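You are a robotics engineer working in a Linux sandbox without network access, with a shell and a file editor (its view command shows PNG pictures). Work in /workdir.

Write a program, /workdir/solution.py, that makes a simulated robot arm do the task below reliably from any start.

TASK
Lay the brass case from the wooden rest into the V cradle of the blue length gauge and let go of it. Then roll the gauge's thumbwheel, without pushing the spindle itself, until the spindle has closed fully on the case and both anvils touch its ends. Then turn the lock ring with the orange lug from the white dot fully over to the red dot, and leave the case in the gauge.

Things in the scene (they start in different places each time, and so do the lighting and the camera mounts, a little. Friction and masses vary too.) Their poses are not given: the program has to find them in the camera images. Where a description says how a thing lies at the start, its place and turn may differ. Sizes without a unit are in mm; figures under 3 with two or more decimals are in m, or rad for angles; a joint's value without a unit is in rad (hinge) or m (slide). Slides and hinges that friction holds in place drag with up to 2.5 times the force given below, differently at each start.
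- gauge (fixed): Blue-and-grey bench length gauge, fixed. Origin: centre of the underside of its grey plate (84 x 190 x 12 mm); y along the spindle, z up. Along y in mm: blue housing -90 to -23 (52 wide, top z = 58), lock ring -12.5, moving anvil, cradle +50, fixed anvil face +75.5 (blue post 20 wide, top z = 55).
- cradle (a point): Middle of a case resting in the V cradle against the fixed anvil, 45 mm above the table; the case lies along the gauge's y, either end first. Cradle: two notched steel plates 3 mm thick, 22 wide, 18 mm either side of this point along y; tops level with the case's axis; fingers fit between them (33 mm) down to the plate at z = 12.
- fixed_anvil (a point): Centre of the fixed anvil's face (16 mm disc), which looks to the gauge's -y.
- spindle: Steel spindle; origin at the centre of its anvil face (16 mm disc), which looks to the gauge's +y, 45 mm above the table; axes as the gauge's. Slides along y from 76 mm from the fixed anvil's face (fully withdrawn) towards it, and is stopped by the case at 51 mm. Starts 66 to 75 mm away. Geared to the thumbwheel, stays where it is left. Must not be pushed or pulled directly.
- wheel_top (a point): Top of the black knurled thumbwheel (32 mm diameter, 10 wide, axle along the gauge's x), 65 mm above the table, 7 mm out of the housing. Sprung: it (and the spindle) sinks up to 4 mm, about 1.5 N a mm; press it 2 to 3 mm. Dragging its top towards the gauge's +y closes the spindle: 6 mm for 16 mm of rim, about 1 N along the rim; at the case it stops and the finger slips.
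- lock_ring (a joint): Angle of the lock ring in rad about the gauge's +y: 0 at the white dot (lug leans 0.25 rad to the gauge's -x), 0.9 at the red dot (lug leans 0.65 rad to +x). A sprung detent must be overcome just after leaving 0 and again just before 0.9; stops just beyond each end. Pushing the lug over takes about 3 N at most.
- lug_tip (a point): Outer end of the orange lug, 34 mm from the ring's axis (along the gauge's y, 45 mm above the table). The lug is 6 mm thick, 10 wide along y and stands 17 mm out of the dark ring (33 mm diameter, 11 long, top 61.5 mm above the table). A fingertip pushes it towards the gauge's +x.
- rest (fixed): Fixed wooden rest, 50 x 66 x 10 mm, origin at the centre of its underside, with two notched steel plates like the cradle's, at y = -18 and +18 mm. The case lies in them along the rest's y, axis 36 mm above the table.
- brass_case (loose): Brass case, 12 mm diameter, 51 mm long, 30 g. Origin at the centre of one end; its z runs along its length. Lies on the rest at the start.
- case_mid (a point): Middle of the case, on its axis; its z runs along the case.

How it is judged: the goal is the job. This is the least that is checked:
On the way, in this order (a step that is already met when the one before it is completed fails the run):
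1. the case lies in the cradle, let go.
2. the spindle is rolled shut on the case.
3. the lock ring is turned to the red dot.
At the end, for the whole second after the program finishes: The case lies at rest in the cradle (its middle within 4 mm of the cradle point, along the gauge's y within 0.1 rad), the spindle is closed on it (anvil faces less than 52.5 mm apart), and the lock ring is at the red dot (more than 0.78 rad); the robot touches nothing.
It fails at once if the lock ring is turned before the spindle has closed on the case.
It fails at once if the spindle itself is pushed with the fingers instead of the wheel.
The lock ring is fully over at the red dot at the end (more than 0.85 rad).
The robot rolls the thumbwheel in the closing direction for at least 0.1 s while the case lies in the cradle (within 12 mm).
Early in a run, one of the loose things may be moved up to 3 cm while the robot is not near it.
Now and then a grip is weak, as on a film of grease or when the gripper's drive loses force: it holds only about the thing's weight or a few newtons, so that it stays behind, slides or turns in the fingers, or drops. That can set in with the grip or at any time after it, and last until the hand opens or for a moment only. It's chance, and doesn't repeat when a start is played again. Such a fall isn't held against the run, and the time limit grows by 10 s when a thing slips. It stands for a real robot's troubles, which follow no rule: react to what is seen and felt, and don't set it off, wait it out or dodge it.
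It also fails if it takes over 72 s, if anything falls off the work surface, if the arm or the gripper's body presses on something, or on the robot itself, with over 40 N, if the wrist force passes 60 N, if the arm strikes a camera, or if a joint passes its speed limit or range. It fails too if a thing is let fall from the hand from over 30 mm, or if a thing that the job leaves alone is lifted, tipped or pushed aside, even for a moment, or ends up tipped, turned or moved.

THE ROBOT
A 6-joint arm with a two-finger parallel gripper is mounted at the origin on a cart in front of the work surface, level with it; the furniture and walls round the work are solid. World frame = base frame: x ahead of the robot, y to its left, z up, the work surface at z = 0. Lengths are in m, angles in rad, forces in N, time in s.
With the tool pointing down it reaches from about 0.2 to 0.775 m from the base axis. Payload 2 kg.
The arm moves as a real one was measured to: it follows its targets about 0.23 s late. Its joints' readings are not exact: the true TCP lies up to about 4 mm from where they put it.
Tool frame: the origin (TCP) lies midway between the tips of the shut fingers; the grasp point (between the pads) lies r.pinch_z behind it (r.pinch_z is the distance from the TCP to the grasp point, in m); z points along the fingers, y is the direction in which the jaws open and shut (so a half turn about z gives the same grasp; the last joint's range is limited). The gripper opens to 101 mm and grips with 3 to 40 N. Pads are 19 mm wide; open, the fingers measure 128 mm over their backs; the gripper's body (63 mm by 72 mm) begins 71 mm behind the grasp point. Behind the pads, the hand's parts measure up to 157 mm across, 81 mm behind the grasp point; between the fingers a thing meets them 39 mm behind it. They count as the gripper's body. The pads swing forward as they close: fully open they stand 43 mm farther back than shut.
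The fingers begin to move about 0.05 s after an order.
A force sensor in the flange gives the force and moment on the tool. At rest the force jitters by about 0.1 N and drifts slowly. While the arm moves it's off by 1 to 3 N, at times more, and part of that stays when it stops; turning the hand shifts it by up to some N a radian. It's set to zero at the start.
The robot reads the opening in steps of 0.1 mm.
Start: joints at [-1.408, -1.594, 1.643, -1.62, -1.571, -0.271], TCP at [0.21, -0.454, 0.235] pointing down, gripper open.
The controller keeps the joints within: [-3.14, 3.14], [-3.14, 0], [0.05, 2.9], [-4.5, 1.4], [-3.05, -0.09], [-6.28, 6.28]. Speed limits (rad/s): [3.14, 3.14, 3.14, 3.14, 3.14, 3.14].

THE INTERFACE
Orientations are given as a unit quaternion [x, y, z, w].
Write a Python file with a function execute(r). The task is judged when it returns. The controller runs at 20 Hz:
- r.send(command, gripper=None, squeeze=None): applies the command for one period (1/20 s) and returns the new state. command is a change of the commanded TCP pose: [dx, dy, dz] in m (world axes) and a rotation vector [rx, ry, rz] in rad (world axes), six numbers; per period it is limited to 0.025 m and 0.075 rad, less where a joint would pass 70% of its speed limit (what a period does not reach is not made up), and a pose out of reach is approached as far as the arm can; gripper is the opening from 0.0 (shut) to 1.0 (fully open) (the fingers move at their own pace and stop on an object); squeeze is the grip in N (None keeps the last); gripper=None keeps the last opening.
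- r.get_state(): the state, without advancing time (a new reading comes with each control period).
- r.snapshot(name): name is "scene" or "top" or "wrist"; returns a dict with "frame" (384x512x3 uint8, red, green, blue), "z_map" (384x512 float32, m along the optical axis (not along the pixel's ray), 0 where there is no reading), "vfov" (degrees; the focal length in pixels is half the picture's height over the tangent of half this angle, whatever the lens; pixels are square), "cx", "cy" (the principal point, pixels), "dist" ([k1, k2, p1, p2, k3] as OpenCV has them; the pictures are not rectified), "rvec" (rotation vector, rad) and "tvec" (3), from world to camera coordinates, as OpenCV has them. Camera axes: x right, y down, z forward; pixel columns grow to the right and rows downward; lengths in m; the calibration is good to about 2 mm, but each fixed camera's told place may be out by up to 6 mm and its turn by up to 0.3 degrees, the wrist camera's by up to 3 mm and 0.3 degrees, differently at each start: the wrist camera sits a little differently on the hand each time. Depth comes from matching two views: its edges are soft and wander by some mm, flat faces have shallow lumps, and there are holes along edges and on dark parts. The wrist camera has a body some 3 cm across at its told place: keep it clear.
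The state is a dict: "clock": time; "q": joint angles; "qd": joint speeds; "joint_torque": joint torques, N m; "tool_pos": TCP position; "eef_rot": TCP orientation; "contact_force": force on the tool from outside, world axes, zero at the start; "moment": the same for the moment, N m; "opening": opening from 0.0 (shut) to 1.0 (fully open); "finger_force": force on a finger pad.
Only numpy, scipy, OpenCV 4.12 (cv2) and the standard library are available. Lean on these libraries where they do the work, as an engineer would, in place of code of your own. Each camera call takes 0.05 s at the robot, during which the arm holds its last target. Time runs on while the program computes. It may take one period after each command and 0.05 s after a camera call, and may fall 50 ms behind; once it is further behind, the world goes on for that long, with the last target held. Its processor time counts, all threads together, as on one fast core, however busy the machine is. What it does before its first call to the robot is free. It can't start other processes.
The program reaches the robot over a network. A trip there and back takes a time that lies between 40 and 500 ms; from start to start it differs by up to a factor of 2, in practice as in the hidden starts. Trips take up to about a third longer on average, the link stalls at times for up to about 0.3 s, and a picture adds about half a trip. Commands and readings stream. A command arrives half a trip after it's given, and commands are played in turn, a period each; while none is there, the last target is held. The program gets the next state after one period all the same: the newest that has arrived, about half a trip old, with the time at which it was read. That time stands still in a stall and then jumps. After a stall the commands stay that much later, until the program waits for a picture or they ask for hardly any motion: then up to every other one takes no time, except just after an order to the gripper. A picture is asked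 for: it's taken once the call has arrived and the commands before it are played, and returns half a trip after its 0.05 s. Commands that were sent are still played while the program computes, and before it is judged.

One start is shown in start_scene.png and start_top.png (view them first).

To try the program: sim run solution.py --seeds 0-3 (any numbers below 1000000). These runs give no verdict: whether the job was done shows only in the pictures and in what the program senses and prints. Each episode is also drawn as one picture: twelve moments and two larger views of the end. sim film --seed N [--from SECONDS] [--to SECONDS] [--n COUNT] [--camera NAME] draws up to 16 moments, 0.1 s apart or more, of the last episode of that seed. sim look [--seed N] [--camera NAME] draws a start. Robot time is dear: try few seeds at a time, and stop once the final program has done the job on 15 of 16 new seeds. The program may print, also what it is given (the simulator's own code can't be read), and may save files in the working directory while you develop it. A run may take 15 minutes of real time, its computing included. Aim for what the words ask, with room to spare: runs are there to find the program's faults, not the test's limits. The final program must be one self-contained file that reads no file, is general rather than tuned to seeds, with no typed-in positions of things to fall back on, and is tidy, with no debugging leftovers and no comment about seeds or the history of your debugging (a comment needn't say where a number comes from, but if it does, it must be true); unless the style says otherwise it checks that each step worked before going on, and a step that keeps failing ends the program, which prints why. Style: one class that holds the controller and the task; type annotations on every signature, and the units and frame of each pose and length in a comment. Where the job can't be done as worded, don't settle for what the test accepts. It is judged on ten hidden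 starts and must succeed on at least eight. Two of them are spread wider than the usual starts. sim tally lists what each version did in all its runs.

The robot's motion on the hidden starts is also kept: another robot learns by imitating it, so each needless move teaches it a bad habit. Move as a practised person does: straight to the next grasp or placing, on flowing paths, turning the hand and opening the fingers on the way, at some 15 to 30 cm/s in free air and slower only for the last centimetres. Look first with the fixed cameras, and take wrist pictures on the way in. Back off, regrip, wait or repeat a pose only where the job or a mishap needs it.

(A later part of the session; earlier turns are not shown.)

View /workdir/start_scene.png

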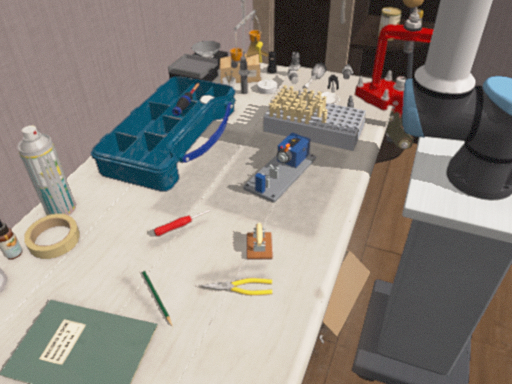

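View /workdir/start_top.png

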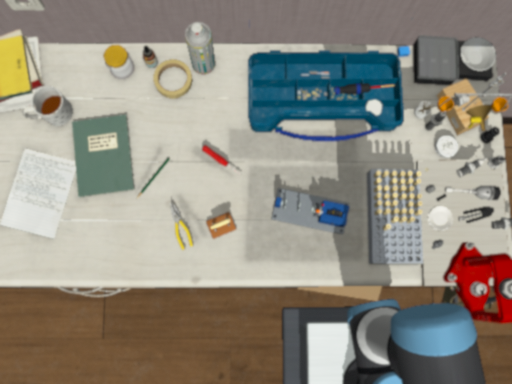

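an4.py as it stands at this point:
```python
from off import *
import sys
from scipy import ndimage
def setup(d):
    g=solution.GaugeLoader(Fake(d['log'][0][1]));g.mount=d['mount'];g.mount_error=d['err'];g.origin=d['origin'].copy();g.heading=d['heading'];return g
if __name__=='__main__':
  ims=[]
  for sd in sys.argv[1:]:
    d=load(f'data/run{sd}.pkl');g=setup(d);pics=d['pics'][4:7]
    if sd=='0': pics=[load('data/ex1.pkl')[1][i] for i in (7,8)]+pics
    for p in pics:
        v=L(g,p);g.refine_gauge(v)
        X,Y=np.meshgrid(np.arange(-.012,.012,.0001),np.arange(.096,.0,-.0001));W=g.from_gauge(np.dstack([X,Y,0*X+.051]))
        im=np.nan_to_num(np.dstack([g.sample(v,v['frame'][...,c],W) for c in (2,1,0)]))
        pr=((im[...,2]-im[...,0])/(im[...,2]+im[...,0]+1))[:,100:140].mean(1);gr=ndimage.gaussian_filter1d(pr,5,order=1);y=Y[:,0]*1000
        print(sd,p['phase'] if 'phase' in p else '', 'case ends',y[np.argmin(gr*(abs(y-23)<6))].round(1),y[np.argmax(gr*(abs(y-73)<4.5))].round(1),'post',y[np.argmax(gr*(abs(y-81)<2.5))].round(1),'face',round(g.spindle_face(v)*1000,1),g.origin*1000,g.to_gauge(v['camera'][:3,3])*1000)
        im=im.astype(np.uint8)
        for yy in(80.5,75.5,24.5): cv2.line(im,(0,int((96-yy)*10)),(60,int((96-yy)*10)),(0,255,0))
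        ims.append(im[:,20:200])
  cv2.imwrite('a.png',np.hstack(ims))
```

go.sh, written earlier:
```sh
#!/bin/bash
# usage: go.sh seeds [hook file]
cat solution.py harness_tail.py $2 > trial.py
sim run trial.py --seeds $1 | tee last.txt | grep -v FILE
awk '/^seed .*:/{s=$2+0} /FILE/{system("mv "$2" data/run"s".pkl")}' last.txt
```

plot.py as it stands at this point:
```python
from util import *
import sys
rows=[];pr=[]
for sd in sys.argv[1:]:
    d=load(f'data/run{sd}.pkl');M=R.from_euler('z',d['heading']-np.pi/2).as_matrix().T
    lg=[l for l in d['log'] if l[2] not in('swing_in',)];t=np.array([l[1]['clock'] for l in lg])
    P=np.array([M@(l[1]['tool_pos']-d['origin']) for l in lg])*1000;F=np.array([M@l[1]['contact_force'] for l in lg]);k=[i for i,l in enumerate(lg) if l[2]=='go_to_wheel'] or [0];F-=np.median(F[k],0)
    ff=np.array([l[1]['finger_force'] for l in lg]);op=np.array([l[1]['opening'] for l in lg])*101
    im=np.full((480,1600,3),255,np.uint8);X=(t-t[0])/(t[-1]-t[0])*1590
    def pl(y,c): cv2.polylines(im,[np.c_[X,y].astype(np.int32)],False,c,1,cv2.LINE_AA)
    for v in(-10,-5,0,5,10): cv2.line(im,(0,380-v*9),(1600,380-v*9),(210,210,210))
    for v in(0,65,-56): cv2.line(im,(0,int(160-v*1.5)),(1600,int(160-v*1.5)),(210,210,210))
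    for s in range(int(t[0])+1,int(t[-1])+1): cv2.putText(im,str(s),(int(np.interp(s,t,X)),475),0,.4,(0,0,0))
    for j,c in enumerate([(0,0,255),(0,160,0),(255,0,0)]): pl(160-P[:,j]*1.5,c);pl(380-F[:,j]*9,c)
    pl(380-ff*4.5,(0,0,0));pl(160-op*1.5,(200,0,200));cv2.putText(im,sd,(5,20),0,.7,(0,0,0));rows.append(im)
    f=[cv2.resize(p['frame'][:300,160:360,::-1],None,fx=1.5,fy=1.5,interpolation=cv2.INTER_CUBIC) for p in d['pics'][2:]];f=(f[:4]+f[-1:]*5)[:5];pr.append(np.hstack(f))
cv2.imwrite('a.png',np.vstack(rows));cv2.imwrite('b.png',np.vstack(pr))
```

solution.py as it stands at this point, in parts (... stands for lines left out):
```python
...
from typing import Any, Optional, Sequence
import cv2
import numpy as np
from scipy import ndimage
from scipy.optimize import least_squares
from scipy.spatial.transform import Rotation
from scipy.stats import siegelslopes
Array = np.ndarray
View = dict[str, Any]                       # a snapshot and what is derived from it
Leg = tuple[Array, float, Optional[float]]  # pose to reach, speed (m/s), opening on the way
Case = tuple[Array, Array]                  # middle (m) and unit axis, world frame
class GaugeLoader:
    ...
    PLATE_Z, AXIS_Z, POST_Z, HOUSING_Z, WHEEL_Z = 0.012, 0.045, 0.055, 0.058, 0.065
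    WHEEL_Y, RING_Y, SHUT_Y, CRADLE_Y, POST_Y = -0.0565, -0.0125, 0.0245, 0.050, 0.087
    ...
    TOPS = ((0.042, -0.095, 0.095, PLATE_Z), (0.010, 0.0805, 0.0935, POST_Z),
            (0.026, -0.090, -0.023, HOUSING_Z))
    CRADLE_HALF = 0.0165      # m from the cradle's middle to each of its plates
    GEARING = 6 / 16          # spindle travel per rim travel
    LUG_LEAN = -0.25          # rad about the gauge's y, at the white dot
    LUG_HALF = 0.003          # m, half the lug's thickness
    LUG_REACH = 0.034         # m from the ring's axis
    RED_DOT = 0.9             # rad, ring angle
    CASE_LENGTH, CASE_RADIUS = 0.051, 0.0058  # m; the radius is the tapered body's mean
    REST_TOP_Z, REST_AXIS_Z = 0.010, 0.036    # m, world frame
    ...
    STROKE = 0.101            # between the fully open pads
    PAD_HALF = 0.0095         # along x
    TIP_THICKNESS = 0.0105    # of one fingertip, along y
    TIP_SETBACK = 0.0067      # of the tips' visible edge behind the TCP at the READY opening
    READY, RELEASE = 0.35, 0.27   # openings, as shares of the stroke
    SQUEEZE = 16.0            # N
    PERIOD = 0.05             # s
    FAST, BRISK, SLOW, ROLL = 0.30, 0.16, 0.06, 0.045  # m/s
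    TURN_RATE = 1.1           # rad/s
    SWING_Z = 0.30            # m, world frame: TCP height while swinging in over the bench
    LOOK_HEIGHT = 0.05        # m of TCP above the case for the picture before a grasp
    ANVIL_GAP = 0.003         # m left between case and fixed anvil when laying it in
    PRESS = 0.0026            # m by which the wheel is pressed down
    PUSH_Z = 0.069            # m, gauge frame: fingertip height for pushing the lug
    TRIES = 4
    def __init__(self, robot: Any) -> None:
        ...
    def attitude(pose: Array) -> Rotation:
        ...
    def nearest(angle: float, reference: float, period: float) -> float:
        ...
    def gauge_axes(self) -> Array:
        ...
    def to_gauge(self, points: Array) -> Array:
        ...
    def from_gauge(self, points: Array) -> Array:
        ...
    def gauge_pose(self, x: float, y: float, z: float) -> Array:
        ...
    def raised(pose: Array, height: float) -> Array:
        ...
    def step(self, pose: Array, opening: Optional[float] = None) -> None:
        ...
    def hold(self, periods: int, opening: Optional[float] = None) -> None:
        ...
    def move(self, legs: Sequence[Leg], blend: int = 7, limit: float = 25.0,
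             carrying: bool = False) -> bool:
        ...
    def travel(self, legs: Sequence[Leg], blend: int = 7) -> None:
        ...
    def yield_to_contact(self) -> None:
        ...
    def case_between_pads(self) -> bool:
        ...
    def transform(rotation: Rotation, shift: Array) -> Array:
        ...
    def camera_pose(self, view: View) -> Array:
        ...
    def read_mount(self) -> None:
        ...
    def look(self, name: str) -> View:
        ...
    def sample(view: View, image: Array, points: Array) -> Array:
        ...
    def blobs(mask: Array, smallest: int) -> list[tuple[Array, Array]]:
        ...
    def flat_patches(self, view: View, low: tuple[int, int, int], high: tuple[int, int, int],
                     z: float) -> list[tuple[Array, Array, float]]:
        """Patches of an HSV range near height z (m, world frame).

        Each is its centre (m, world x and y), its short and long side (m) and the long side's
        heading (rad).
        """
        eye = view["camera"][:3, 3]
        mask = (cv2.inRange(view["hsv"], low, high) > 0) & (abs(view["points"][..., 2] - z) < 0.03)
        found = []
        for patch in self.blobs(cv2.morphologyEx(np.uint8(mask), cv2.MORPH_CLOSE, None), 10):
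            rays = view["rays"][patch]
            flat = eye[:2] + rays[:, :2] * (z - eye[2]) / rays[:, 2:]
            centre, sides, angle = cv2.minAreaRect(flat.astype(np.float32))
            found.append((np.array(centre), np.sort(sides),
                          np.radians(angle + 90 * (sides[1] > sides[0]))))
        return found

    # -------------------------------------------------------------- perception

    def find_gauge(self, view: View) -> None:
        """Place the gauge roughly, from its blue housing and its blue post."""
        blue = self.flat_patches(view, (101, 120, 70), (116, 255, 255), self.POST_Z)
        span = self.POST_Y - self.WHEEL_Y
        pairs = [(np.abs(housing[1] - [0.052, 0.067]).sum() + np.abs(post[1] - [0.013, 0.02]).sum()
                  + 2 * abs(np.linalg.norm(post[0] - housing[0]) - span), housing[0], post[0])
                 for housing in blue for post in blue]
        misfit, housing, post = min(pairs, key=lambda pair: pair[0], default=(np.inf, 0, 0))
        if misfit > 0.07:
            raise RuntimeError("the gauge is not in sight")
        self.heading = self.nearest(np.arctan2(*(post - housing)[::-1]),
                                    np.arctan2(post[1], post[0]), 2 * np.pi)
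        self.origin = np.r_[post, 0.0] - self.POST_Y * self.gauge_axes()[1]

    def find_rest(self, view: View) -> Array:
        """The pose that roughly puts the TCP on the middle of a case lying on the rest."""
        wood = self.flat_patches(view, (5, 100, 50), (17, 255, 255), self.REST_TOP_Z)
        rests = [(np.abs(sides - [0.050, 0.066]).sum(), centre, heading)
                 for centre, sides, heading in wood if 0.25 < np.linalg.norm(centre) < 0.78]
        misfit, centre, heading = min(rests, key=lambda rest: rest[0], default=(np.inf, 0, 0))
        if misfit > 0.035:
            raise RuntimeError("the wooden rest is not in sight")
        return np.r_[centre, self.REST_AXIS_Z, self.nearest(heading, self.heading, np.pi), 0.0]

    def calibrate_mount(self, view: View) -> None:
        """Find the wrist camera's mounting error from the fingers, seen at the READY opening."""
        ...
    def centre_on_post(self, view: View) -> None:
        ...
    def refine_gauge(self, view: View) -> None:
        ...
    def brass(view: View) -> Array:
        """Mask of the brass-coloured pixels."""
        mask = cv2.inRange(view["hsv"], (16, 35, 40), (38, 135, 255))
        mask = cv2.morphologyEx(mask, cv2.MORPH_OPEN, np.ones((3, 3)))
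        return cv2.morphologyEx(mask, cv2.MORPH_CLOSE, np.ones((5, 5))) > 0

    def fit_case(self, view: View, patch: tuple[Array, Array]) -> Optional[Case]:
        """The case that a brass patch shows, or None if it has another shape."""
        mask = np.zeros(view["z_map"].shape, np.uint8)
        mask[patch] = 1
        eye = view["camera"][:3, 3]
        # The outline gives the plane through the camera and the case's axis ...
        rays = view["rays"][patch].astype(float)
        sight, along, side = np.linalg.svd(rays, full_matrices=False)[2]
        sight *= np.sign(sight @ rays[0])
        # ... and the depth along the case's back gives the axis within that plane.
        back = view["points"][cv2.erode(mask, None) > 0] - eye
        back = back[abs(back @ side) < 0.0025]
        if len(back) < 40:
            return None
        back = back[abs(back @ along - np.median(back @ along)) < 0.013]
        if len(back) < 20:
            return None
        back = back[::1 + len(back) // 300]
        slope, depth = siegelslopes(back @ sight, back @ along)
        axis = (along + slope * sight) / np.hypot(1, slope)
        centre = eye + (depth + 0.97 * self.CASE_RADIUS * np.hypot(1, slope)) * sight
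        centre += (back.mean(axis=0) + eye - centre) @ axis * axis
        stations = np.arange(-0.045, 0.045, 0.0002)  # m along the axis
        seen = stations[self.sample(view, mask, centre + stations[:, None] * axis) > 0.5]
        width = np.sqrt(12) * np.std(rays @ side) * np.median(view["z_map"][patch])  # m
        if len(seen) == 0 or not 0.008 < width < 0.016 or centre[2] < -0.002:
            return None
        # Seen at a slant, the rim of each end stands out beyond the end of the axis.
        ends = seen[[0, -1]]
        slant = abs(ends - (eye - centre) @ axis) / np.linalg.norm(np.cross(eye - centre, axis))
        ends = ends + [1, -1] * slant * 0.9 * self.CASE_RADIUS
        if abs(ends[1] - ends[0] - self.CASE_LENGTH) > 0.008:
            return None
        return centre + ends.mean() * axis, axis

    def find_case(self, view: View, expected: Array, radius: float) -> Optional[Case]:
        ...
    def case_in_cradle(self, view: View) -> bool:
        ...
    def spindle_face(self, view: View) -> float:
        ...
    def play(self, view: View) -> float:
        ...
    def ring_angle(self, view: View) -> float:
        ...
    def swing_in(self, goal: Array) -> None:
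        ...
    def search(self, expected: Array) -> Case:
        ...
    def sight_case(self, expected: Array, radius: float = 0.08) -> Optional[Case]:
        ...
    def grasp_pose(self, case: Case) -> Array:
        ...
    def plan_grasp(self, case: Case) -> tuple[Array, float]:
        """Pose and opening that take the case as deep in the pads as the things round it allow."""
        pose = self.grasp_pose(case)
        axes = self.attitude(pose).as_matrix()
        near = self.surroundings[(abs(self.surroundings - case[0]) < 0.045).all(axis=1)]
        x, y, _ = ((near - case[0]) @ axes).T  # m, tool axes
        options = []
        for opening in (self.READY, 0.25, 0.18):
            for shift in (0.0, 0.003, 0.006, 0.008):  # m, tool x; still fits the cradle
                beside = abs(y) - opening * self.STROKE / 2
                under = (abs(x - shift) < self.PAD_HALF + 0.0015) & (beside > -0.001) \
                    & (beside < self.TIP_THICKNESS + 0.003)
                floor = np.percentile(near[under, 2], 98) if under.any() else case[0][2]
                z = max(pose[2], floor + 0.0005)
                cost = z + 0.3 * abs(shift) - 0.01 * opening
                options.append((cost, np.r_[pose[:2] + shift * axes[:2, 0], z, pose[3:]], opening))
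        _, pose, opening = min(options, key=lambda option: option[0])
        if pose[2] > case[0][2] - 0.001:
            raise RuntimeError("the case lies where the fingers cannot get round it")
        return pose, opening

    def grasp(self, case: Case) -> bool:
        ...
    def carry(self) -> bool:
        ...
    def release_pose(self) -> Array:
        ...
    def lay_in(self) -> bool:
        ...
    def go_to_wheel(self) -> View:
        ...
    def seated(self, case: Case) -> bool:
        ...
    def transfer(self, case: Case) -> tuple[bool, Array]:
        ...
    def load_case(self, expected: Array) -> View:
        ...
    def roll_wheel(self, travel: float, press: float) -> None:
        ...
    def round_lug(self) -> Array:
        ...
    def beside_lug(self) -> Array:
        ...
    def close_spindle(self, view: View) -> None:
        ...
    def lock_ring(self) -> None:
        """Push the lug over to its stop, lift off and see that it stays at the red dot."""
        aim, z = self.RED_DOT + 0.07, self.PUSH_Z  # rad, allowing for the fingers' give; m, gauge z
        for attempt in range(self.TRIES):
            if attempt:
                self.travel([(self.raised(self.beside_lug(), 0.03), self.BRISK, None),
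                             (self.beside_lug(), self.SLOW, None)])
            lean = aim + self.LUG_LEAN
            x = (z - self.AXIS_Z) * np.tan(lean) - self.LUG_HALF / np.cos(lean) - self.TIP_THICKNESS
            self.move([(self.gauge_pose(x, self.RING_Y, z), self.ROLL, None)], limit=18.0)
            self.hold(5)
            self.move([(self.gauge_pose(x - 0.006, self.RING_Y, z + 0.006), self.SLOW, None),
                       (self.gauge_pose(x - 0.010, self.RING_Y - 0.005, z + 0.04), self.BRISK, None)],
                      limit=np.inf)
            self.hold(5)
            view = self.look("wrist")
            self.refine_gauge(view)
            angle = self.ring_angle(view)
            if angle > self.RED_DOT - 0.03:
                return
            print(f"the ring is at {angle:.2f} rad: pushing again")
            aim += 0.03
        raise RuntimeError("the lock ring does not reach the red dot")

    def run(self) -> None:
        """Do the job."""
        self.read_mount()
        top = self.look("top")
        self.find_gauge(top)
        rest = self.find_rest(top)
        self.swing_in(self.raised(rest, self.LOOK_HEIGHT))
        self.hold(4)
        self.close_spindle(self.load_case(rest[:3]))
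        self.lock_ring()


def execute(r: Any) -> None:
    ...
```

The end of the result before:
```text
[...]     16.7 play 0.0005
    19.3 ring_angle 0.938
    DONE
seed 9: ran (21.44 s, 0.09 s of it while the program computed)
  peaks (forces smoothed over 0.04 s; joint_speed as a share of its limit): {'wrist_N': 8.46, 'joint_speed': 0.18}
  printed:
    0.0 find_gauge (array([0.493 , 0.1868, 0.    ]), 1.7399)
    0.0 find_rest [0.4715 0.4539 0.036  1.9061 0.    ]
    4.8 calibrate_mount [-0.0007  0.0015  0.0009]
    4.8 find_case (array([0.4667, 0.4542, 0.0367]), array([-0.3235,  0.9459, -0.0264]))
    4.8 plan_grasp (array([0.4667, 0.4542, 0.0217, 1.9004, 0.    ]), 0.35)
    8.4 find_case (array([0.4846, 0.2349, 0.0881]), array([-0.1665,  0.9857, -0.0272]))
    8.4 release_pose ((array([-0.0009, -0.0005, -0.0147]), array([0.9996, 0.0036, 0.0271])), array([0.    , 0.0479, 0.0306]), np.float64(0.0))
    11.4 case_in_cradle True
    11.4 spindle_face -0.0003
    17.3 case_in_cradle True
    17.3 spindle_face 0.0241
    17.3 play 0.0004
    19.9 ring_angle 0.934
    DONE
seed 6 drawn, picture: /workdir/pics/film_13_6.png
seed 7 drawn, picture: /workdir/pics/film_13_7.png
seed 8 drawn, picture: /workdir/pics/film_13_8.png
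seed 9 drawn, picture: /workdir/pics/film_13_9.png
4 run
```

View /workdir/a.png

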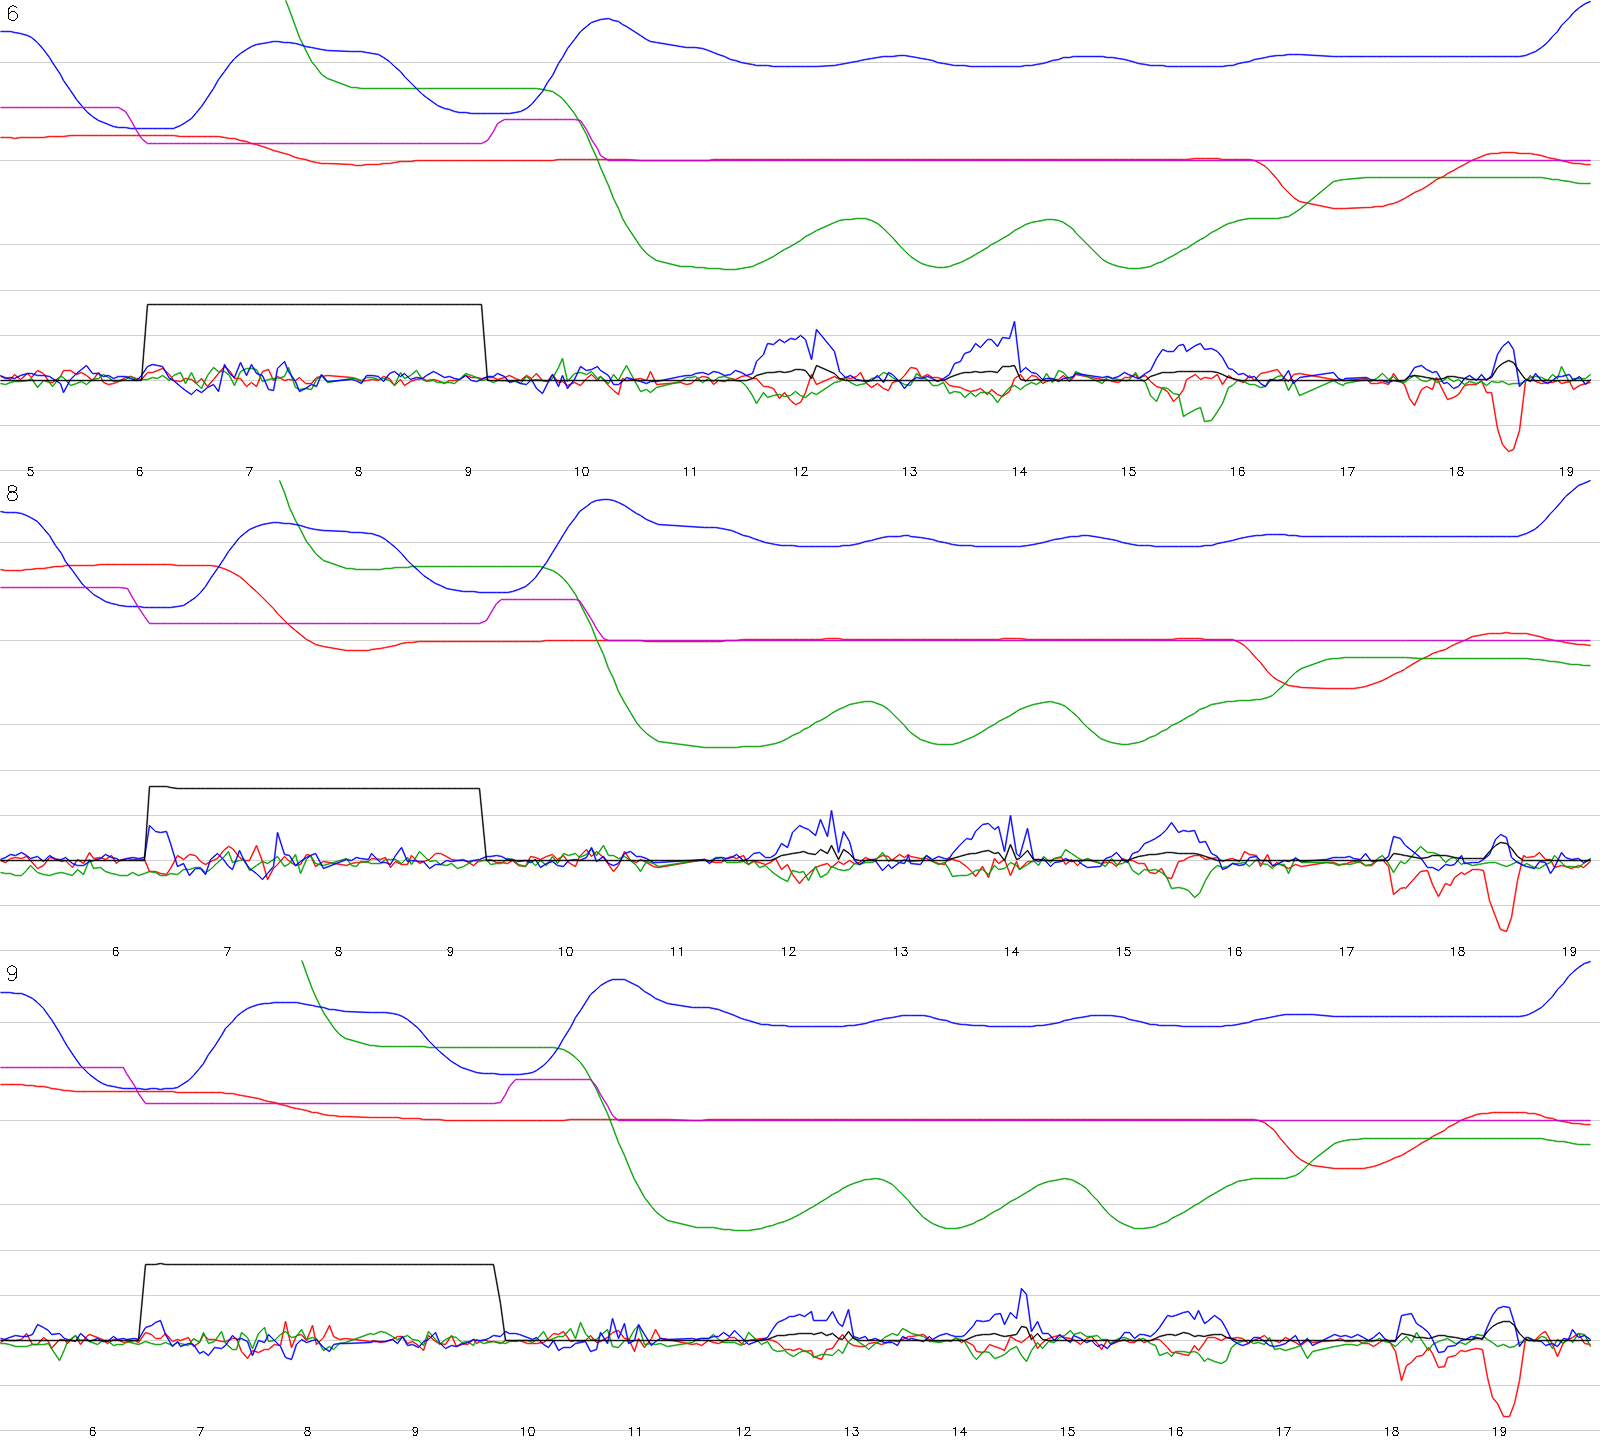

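```bash
cd /workdir; cat > masks.py <<'E'
from an4 import *
cols=[]
for sd in sys.argv[1:]:
    d=load(f'data/run{sd}.pkl');g=setup(d);ims=[]
    for p in d['pics'][2:4]:
        v=L(g,p);m=g.brass(v);f=v['frame'][...,::-1].copy();b=(slice(110,300),slice(200,300))
        f=cv2.resize(f[b],None,fx=2.5,fy=2.5);mm=cv2.resize(m[b].astype(np.uint8),None,fx=2.5,fy=2.5)
        cv2.drawContours(f,cv2.findContours(mm,cv2.RETR_LIST,1)[0],-1,(255,0,255));ims.append(f)
    v=L(g,d['pics'][2]);ims.append(cv2.resize(zc(np.nan_to_num(v['points'][b][...,2]),.03,.05),None,fx=2.5,fy=2.5))
    cols.append(np.vstack(ims))
    v=L(g,d['pics'][1],'top')
    print(sd,[(c.round(2),(s*1000).round()) for c,s,h in g.flat_patches(v,(5, 100, 50), (17, 255, 255),.01) if s[0]>.02 and np.hypot(*c)<.8])
    print('  ',[(c.round(2),(s*1000).round()) for c,s,h in g.flat_patches(v,(101, 120, 70), (116, 255, 255),.055)])
cv2.imwrite('b.png',np.hstack(cols))
E
python3 plot.py 7; python3 masks.py 1 2 6 7 8 9 | sed 's/array//g'
```

View /workdir/b.png

View /workdir/a.png

```text
1 [(([0.43, 0.36]), ([46., 60.]))]
   [(([0.83, 0.04]), ([ 26., 244.])), (([0.83, 0.23]), ([22., 78.])), (([0.74, 0.3 ]), ([ 24., 195.])), (([0.68, 0.04]), ([160., 347.])), (([0.79, 0.06]), ([ 3., 38.])), (([0.78, 0.22]), ([19., 33.])), (([0.77, 0.15]), ([ 4., 28.])), (([0.77, 0.08]), ([ 4., 16.])), (([0.75, 0.19]), ([ 8., 42.])), (([0.76, 0.11]), ([ 8., 33.])), (([0.74, 0.03]), ([13., 30.])), (([0.72, 0.11]), ([35., 52.])), (([0.74, 0.08]), ([14., 23.])), (([0.73, 0.01]), ([ 9., 25.])), (([0.71, 0.15]), ([ 4., 21.])), (([0.62, 0.11]), ([ 37., 263.])), (([0.63, 0.28]), ([ 0., 22.])), (([0.47, 0.11]), ([53., 69.])), (([0.43, 0.24]), ([15., 20.]))]
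2 [(([0.48, 0.38]), ([46., 63.]))]
   [(([ 0.86, -0.1 ]), ([15., 21.])), (([0.85, 0.01]), ([ 15., 161.])), (([0.85, 0.11]), ([ 5., 29.])), (([0.85, 0.23]), ([ 6., 45.])), (([0.85, 0.17]), ([ 0., 31.])), (([0.75, 0.3 ]), ([ 20., 199.])), (([0.69, 0.03]), ([158., 330.])), (([0.78, 0.16]), ([12., 94.])), (([0.75, 0.11]), ([68., 78.])), (([0.75, 0.02]), ([15., 32.])), (([0.75, 0.08]), ([16., 25.])), (([0.75, 0.18]), ([ 3., 17.])), (([0.74, 0.  ]), ([17., 34.])), (([ 0.72, -0.05]), ([ 4., 37.])), (([0.72, 0.2 ]), ([ 8., 29.])), (([0.63, 0.11]), ([ 39., 264.])), (([0.65, 0.26]), ([ 5., 21.])), (([0.49, 0.21]), ([12., 22.])), (([0.45, 0.07]), ([55., 67.]))]
6 [(([0.5 , 0.34]), ([45., 60.]))]
   [(([ 0.86, -0.11]), ([14., 22.])), (([0.85, 0.24]), ([ 3., 26.])), (([0.85, 0.12]), ([ 3., 76.])), (([ 0.85, -0.02]), ([  6., 108.])), (([0.81, 0.25]), ([ 69., 106.])), (([ 0.82, -0.09]), ([ 6., 50.])), (([ 0.78, -0.01]), ([ 40., 130.])), (([0.67, 0.09]), ([135., 411.])), (([0.75, 0.18]), ([ 5., 39.])), (([0.75, 0.12]), ([57., 77.])), (([0.75, 0.02]), ([10., 27.])), (([0.74, 0.3 ]), ([ 5., 33.])), (([0.74, 0.07]), ([14., 23.])), (([0.73, 0.  ]), ([12., 22.])), (([0.72, 0.02]), ([8., 8.])), (([0.72, 0.2 ]), ([ 3., 36.])), (([0.72, 0.05]), ([ 3., 21.])), (([ 0.72, -0.05]), ([ 5., 39.])), (([0.64, 0.23]), ([ 7., 16.])), (([ 0.64, -0.02]), ([13., 18.])), (([0.62, 0.11]), ([ 13., 168.])), (([0.47, 0.06]), ([50., 63.])), (([0.48, 0.21]), ([ 7., 15.]))]
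7 [(([0.4 , 0.41]), ([46., 62.]))]
   [(([ 0.86, -0.1 ]), ([15., 20.])), (([ 0.85, -0.03]), ([ 5., 70.])), (([0.85, 0.24]), ([ 3., 26.])), (([0.85, 0.11]), ([ 3., 26.])), (([0.85, 0.05]), ([10., 22.])), (([0.74, 0.29]), ([ 51., 206.])), (([0.82, 0.21]), ([ 5., 22.])), (([ 0.78, -0.09]), ([ 3., 94.])), (([0.8 , 0.05]), ([ 0., 30.])), (([0.79, 0.21]), ([ 3., 21.])), (([ 0.78, -0.06]), ([ 5., 29.])), (([0.77, 0.26]), ([ 0., 53.])), (([0.78, 0.15]), ([ 0., 41.])), (([0.75, 0.08]), ([19., 38.])), (([0.75, 0.02]), ([10., 24.])), (([0.73, 0.1 ]), ([ 9., 26.])), (([0.73, 0.01]), ([ 8., 22.])), (([ 0.71, -0.09]), ([ 0., 32.])), (([0.72, 0.14]), ([ 3., 43.])), (([ 0.72, -0.04]), ([ 3., 28.])), (([0.69, 0.11]), ([ 18., 242.])), (([ 0.66, -0.06]), ([43., 76.])), (([0.63, 0.11]), ([ 36., 262.])), (([0.46, 0.27]), ([12., 20.])), (([0.43, 0.13]), ([53., 68.]))]
8 [(([0.52, 0.39]), ([47., 62.]))]
   [(([ 0.85, -0.11]), ([ 9., 14.])), (([0.85, 0.11]), ([ 3., 29.])), (([ 0.84, -0.01]), ([ 20., 140.])), (([0.84, 0.23]), ([ 6., 47.])), (([0.74, 0.1 ]), ([208., 399.])), (([0.78, 0.14]), ([ 49., 151.])), (([ 0.78, -0.01]), ([ 37., 129.])), (([0.73, 0.03]), ([32., 67.])), (([0.73, 0.09]), ([35., 64.])), (([0.74, 0.18]), ([ 5., 25.])), (([ 0.72, -0.  ]), ([18., 25.])), (([ 0.72, -0.05]), ([ 5., 44.])), (([0.63, 0.1 ]), ([ 38., 266.])), (([0.49, 0.13]), ([54., 66.])), (([0.48, 0.27]), ([12., 18.]))]
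9 [(([0.47, 0.45]), ([48., 63.]))]
   [(([ 0.86, -0.1 ]), ([15., 20.])), (([0.85, 0.09]), ([ 23., 360.])), (([0.74, 0.11]), ([205., 397.])), (([0.79, 0.17]), ([85., 85.])), (([0.8 , 0.05]), ([22., 46.])), (([0.79, 0.01]), ([ 6., 21.])), (([0.78, 0.08]), ([ 6., 37.])), (([ 0.78, -0.04]), ([ 3., 55.])), (([0.75, 0.06]), ([42., 86.])), (([0.74, 0.  ]), ([14., 34.])), (([0.73, 0.2 ]), ([ 7., 64.])), (([ 0.73, -0.05]), ([ 5., 42.])), (([0.72, 0.13]), ([ 3., 49.])), (([0.64, 0.11]), ([ 37., 263.])), (([0.5 , 0.13]), ([54., 68.])), (([0.48, 0.27]), ([12., 20.]))]
```

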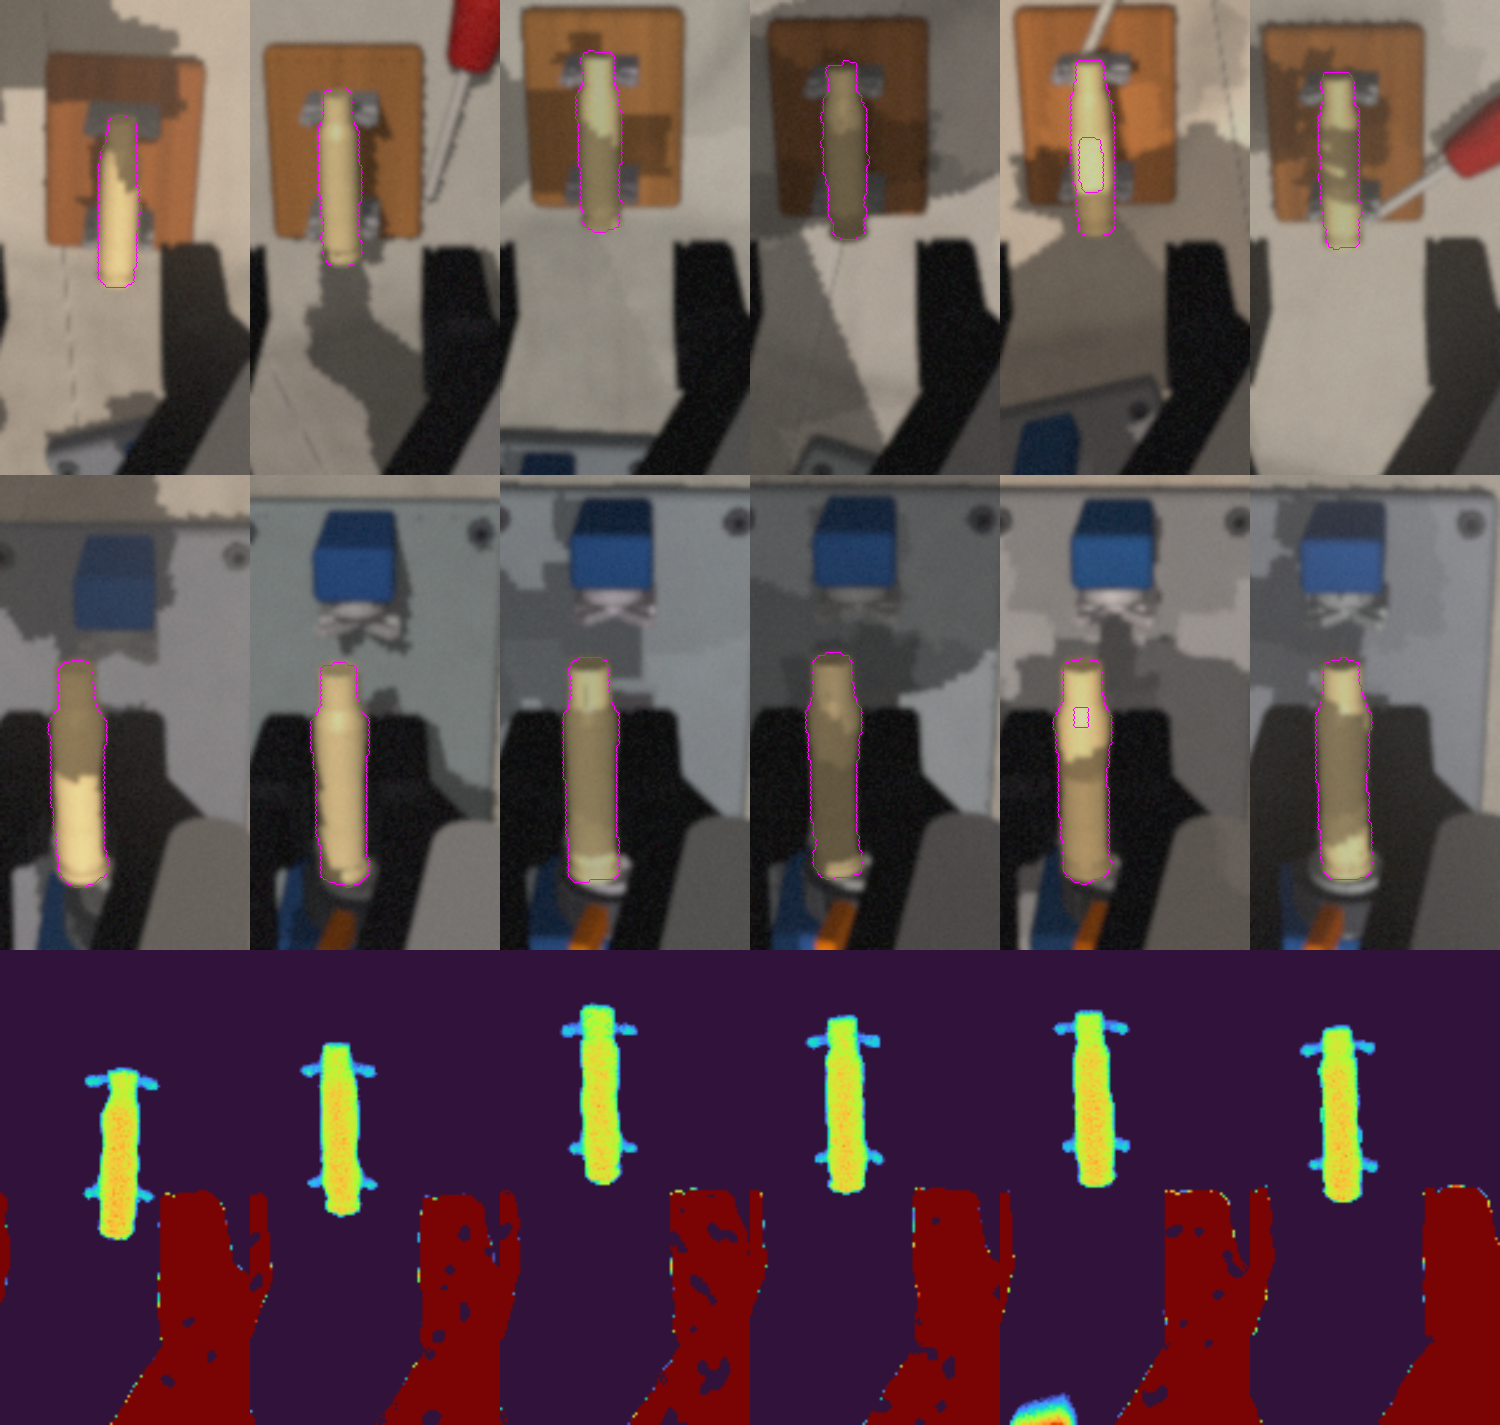

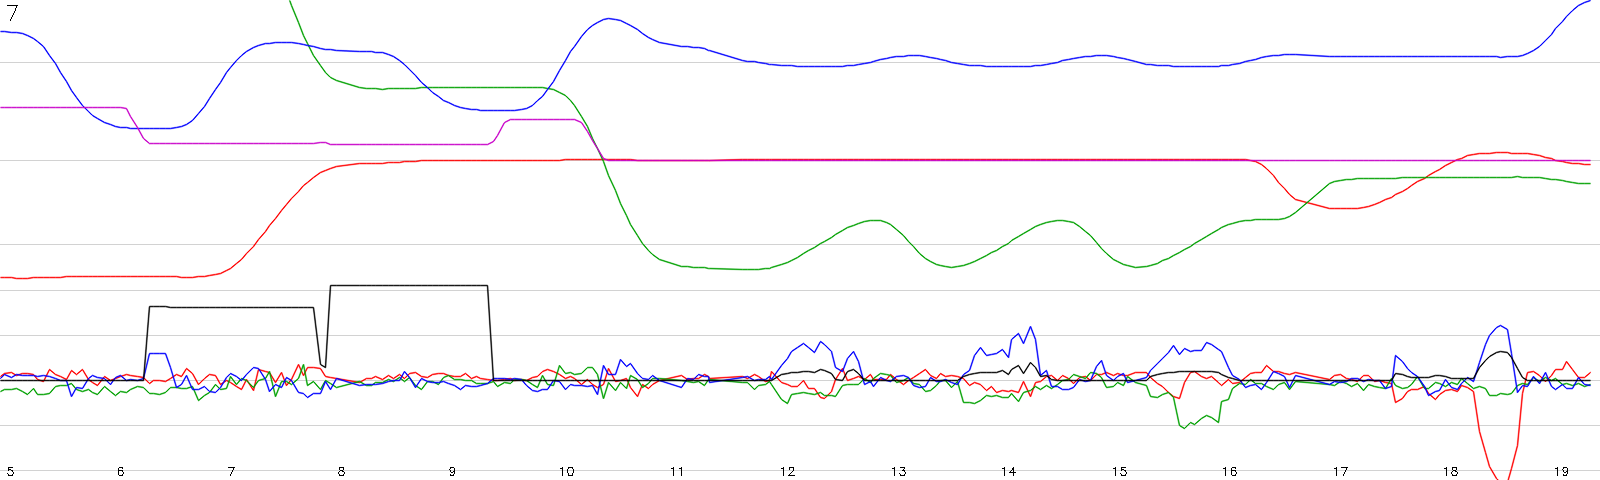

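```bash
cd /workdir; cat > ed.py <<'E'
s=open('solution.py').read()
def rep(a,b):
    global s
    assert s.count(a)==1,a
    s=s.replace(a,b)
def fn(name,new):
    global s
    a=s.index("    def %s("%name);b=s.index("\n    def ",a+5)
    s=s[:a]+new.strip('\n')+'\n'+s[b:]
def save(): open('solution.py','w').write(s)
E
python3 - <<'E'
from ed import *
fn('find_gauge','''
    def find_gauge(self, view: View) -> None:
        """Place the gauge roughly: a blue housing and a blue post with a grey plate between."""
        blue = self.flat_patches(view, (101, 105, 55), (116, 255, 255), self.POST_Z)
        housings = [(abs(sides - [0.052, 0.067]).sum(), centre) for centre, sides, _ in blue]
        posts = [(abs(sides - [0.013, 0.020]).sum(), centre) for centre, sides, _ in blue]
        span = self.POST_Y - self.WHEEL_Y
        pairs = [(first + second + 2 * abs(np.linalg.norm(post - housing) - span), housing, post)
                 for first, housing in housings if first < 0.05 for second, post in posts]
        plate = np.array([(x, y, self.PLATE_Z) for x in (-0.028, 0.028)
                          for y in np.linspace(0, 0.07, 8)])  # m, gauge frame
        for misfit, housing, post in sorted(pairs, key=lambda pair: pair[0]):
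            self.heading = self.nearest(np.arctan2(*(post - housing)[::-1]),
                                        np.arctan2(post[1], post[0]), 2 * np.pi)
            self.origin = np.r_[post, 0.0] - self.POST_Y * self.gauge_axes()[1]
            grey = self.sample(view, view["hsv"][..., 1], self.from_gauge(plate)) < 100
            low = self.sample(view, view["points"][..., 2], self.from_gauge(plate)) < 0.035
            if misfit < 0.08 and np.mean(grey & low) > 0.7:
                return
        raise RuntimeError("the gauge is not in sight")
''')
rep('''- z) < 0.03)''','''- z) < 0.04)''')
rep("cv2.MORPH_CLOSE, None), 10)","cv2.MORPH_CLOSE, None), 8)")
rep('''        """Mask of the brass-coloured pixels."""
        mask = cv2.inRange(view["hsv"], (16, 35, 40), (38, 135, 255))
''','''        """Mask of the brass-coloured pixels, with their paler and greener highlights."""
        mask = cv2.inRange(view["hsv"], (16, 35, 25), (38, 135, 255))
        mask |= cv2.inRange(view["hsv"], (38, 22, 130), (70, 135, 255))
''')
rep('''        mask[patch] = 1
''','''        mask[patch] = 1
        cv2.fillPoly(mask, cv2.findContours(mask, cv2.RETR_EXTERNAL, cv2.CHAIN_APPROX_SIMPLE)[0], 1)
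''')
rep('''                z = max(pose[2], floor + 0.0005)
                cost = z + 0.3 * abs(shift) - 0.01 * opening
''','''                z = max(pose[2], floor + np.clip((case[0][2] - floor) / 2 - 0.002, 0.0005, 0.005))
                cost = z + 0.3 * shift - 0.01 * opening
''')
rep("self.RED_DOT + 0.07","self.RED_DOT + 0.06")
save()
E
python3 - <<'E'
from an4 import *
for sd in (0,1,2,6,7,8,9):
    d=load(f'data/run{sd}.pkl');g=setup(d);v=L(g,d['pics'][1],'top');t=time.time();g.find_gauge(v);r=g.find_rest(v);t=time.time()-t
    hs=lambda P:np.array([g.sample(v,v['hsv'][...,c],np.array([P]))[0] for c in range(3)]).round()
    print(sd,(g.origin-d['origin'])*1000,round(g.heading-d['heading'],3),round(t,3),hs(g.from_gauge(np.array([0,.087,.055]))),hs(r[:3]+[.017,0,-.026]),g.find_case(L(g,d['pics'][2]),r[:3],.08))
E
mkhook(){ cat > hook_$1.py <<E
def HOOK(s,gr,sq):
    n=sum(l[2]=='$2' for l in s.log)
    if n>=$3 and not hasattr(s,'t0'): s.t0=len(s.log)
    if hasattr(s,'t0') and len(s.log)-s.t0<=4: return (0.15 if len(s.log)-s.t0<4 else 0.0),sq
    return gr,sq
E
}
mkhook a carry 5; mkhook b carry 21; mkhook c lay_in 1; mkhook d lay_in 9
for p in "3 a" "4 b" "5 c" "10 d"; do set -- $p; bash go.sh $1 hook_$2.py; done
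```

```text
0 [-1.2532  0.9522 -1.0628] 0.009 0.006 [108. 197. 162.] [ 14. 158. 149.] (array([0.399 , 0.3676, 0.0371]), array([-0.1157,  0.9932, -0.0157]))
1 [-9.154   7.8917 -1.2842] 0.009 0.004 [108. 197. 164.] [ 14. 166. 143.] (array([0.4342, 0.35  , 0.0371]), array([-0.0644, -0.9977,  0.0186]))
2 [ 0.1714  1.5066 -1.4539] 0.012 0.004 [109. 194. 144.] [ 15. 164. 140.] (array([0.4735, 0.3784, 0.0368]), array([ 0.3521,  0.9358, -0.0185]))
6 [-3.0858 -0.8614 -0.8377] 0.01 0.004 [110. 154. 149.] [ 13. 134. 164.] (array([0.5015, 0.3473, 0.0364]), array([ 0.0022,  0.9999, -0.0143]))
7 [-2.1743  1.2382 -0.9221] 0.012 0.004 [108. 202. 168.] [ 14. 169. 139.] (array([0.4051, 0.4105, 0.0365]), array([-0.2563,  0.9663, -0.0253]))
8 [-6.2518 -1.0738 -1.1763] 0.002 0.004 [109. 199. 150.] [ 13. 163. 165.] (array([0.5253, 0.3903, 0.0369]), array([ 0.1789,  0.9833, -0.032 ]))
9 [ 0.2567  2.206  -1.3042] 0.008 0.004 [108. 203. 175.] [ 16. 151. 163.] (array([0.4666, 0.4544, 0.0367]), array([-0.3214,  0.9466, -0.025 ]))
seed 3: ran (23.56 s, 0.12 s of it while the program computed)
  peaks (forces smoothed over 0.04 s; joint_speed as a share of its limit): {'wrist_N': 7.66, 'joint_speed': 0.27}
  printed:
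    0.0 find_gauge (array([0.4366, 0.1677, 0.    ]), 1.6346)
    0.0 find_rest [0.4185 0.4089 0.036  1.3012 0.    ]
    4.6 calibrate_mount [-0.0007  0.0003  0.0005]
    4.6 find_case (array([0.4202, 0.413 , 0.0368]), array([-0.269 , -0.9627,  0.0287]))
    4.6 plan_grasp (array([0.4202, 0.413 , 0.0218, 1.2984, 0.    ]), 0.35)
    the case did not reach the cradle: fetching it again
    7.5 find_case (array([0.4203, 0.4137, 0.0368]), array([-0.2722, -0.9622,  0.0111]))
    7.5 plan_grasp (array([0.4203, 0.4137, 0.0218, 1.2951, 0.    ]), 0.35)
    10.9 find_case (array([0.4328, 0.2177, 0.0862]), array([-0.0467,  0.9976, -0.0514]))
    10.9 release_pose ((array([ 0.0003, -0.0006, -0.0128]), array([0.9986, 0.0117, 0.0513])), array([0.    , 0.0467, 0.0325]), np.float64(0.0))
    13.8 case_in_cradle True
    13.8 spindle_face 0.0035
    19.4 case_in_cradle True
    19.4 spindle_face 0.0239
    19.4 play 0.0002
    22.0 ring_angle 0.934
    DONE
seed 3 drawn, picture: /workdir/pics/film_14_3.png
1 run
seed 4: ran (24.28 s, 0.07 s of it while the program computed)
  peaks (forces smoothed over 0.04 s; joint_speed as a share of its limit): {'wrist_N': 5.33, 'joint_speed': 0.2}
  printed:
    0.0 find_gauge (array([0.4594, 0.1584, 0.    ]), 1.3201)
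    0.0 find_rest [0.4251 0.3797 0.036  1.3104 0.    ]
    4.5 calibrate_mount [-0.0005  0.0003  0.0032]
    4.5 find_case (array([0.4332, 0.3798, 0.0367]), array([-0.2594, -0.9658,  0.0016]))
    4.5 plan_grasp (array([0.4332, 0.3798, 0.0217, 1.3084, 0.    ]), 0.35)
    the case did not reach the cradle: fetching it again
    8.4 find_case (array([0.4888, 0.3017, 0.0068]), array([0.4068, 0.9135, 0.0022]))
    8.4 plan_grasp (array([0.4888, 0.3017, 0.0028, 1.1518, 0.    ]), 0.35)
    11.8 find_case (array([0.4716, 0.2088, 0.0768]), array([0.2549, 0.9669, 0.0102]))
    11.8 release_pose ((array([ 0.0012, -0.0006, -0.0031]), array([ 0.9999,  0.0001, -0.0103])), array([-0.    ,  0.0458,  0.0422]), np.float64(0.0))
    14.6 case_in_cradle True
    14.6 spindle_face 0.0035
    20.2 case_in_cradle True
    20.2 spindle_face 0.0237
    20.2 play -0.0002
    22.8 ring_angle 0.926
    DONE
seed 4 drawn, picture: /workdir/pics/film_15_4.png
1 run
seed 5: ran (16.22 s, 0.08 s of it while the program computed)
  peaks (forces smoothed over 0.04 s; joint_speed as a share of its limit): {'wrist_N': 2.15, 'joint_speed': 0.35}
  printed:
    0.0 find_gauge (array([0.4778, 0.2391, 0.    ]), 1.4418)
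    0.0 find_rest [0.4082 0.4432 0.036  1.1917 0.    ]
    5.0 calibrate_mount [0.0009 0.0012 0.0032]
    5.0 find_case (array([0.4121, 0.4483, 0.037 ]), array([ 0.3602,  0.9326, -0.0202]))
    5.0 plan_grasp (array([0.4121, 0.4483, 0.022 , 1.2022, 0.    ]), 0.35)
    8.3 find_case (array([0.483 , 0.2868, 0.0527]), array([ 0.1176,  0.9926, -0.0297]))
    8.3 release_pose ((array([-0.0007,  0.0001,  0.0206]), array([ 0.9995, -0.0142,  0.0296])), array([-0.    ,  0.0477,  0.0659]), np.float64(0.0))
    the case did not reach the cradle: fetching it again
    9.8 find_case None
    11.1 find_case None
    13.3 find_case (array([0.5039, 0.2987, 0.0191]), array([0.8233, 0.5675, 0.0072]))
    14.7 find_case (array([0.5029, 0.2979, 0.019 ]), array([ 0.8166,  0.577 , -0.0135]))
    STOPPED the case lies where the fingers cannot get round it
seed 5 drawn, picture: /workdir/pics/film_16_5.png
1 run
seed 10: ran (28.28 s, 0.14 s of it while the program computed)
  peaks (forces smoothed over 0.04 s; joint_speed as a share of its limit): {'wrist_N': 17.29, 'joint_speed': 0.34}
  printed:
    0.0 find_gauge (array([0.4582, 0.2119, 0.    ]), 1.3622)
    0.0 find_rest [0.4144 0.4379 0.036  1.8373 0.    ]
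    4.7 calibrate_mount [-0.0029 -0.0015  0.0023]
    4.7 find_case (array([0.4157, 0.4395, 0.0363]), array([-0.27  ,  0.9628, -0.014 ]))
    4.7 plan_grasp (array([0.4157, 0.4395, 0.0213, 1.8442, 0.    ]), 0.35)
    8.3 find_case (array([0.4663, 0.2606, 0.0881]), array([ 0.2006,  0.979 , -0.0366]))
    8.3 release_pose ((array([-0.0003, -0.0009, -0.0147]), array([0.9993, 0.0014, 0.0366])), array([0.    , 0.0473, 0.0306]), np.float64(0.0))
    the case did not reach the cradle: fetching it again
    10.2 find_case (array([0.4856, 0.2535, 0.0182]), array([ 0.9897, -0.1428, -0.0015]))
    10.2 plan_grasp (array([ 0.4935,  0.2524,  0.0142, -0.1433,  0.    ]), 0.35)
    15.7 find_case (array([0.4695, 0.2472, 0.075 ]), array([0.2731, 0.9606, 0.0514]))
    15.7 release_pose ((array([-0.0096, -0.0012, -0.0005]), array([ 0.9986,  0.0113, -0.0514])), array([0.    , 0.0566, 0.0448]), np.float64(0.0))
    18.5 case_in_cradle True
    18.5 spindle_face 0.0048
    24.1 case_in_cradle True
    24.1 spindle_face 0.0243
    24.1 play 0.0004
    26.7 ring_angle 0.93
    DONE
seed 10 drawn, picture: /workdir/pics/film_17_10.png
1 run
```

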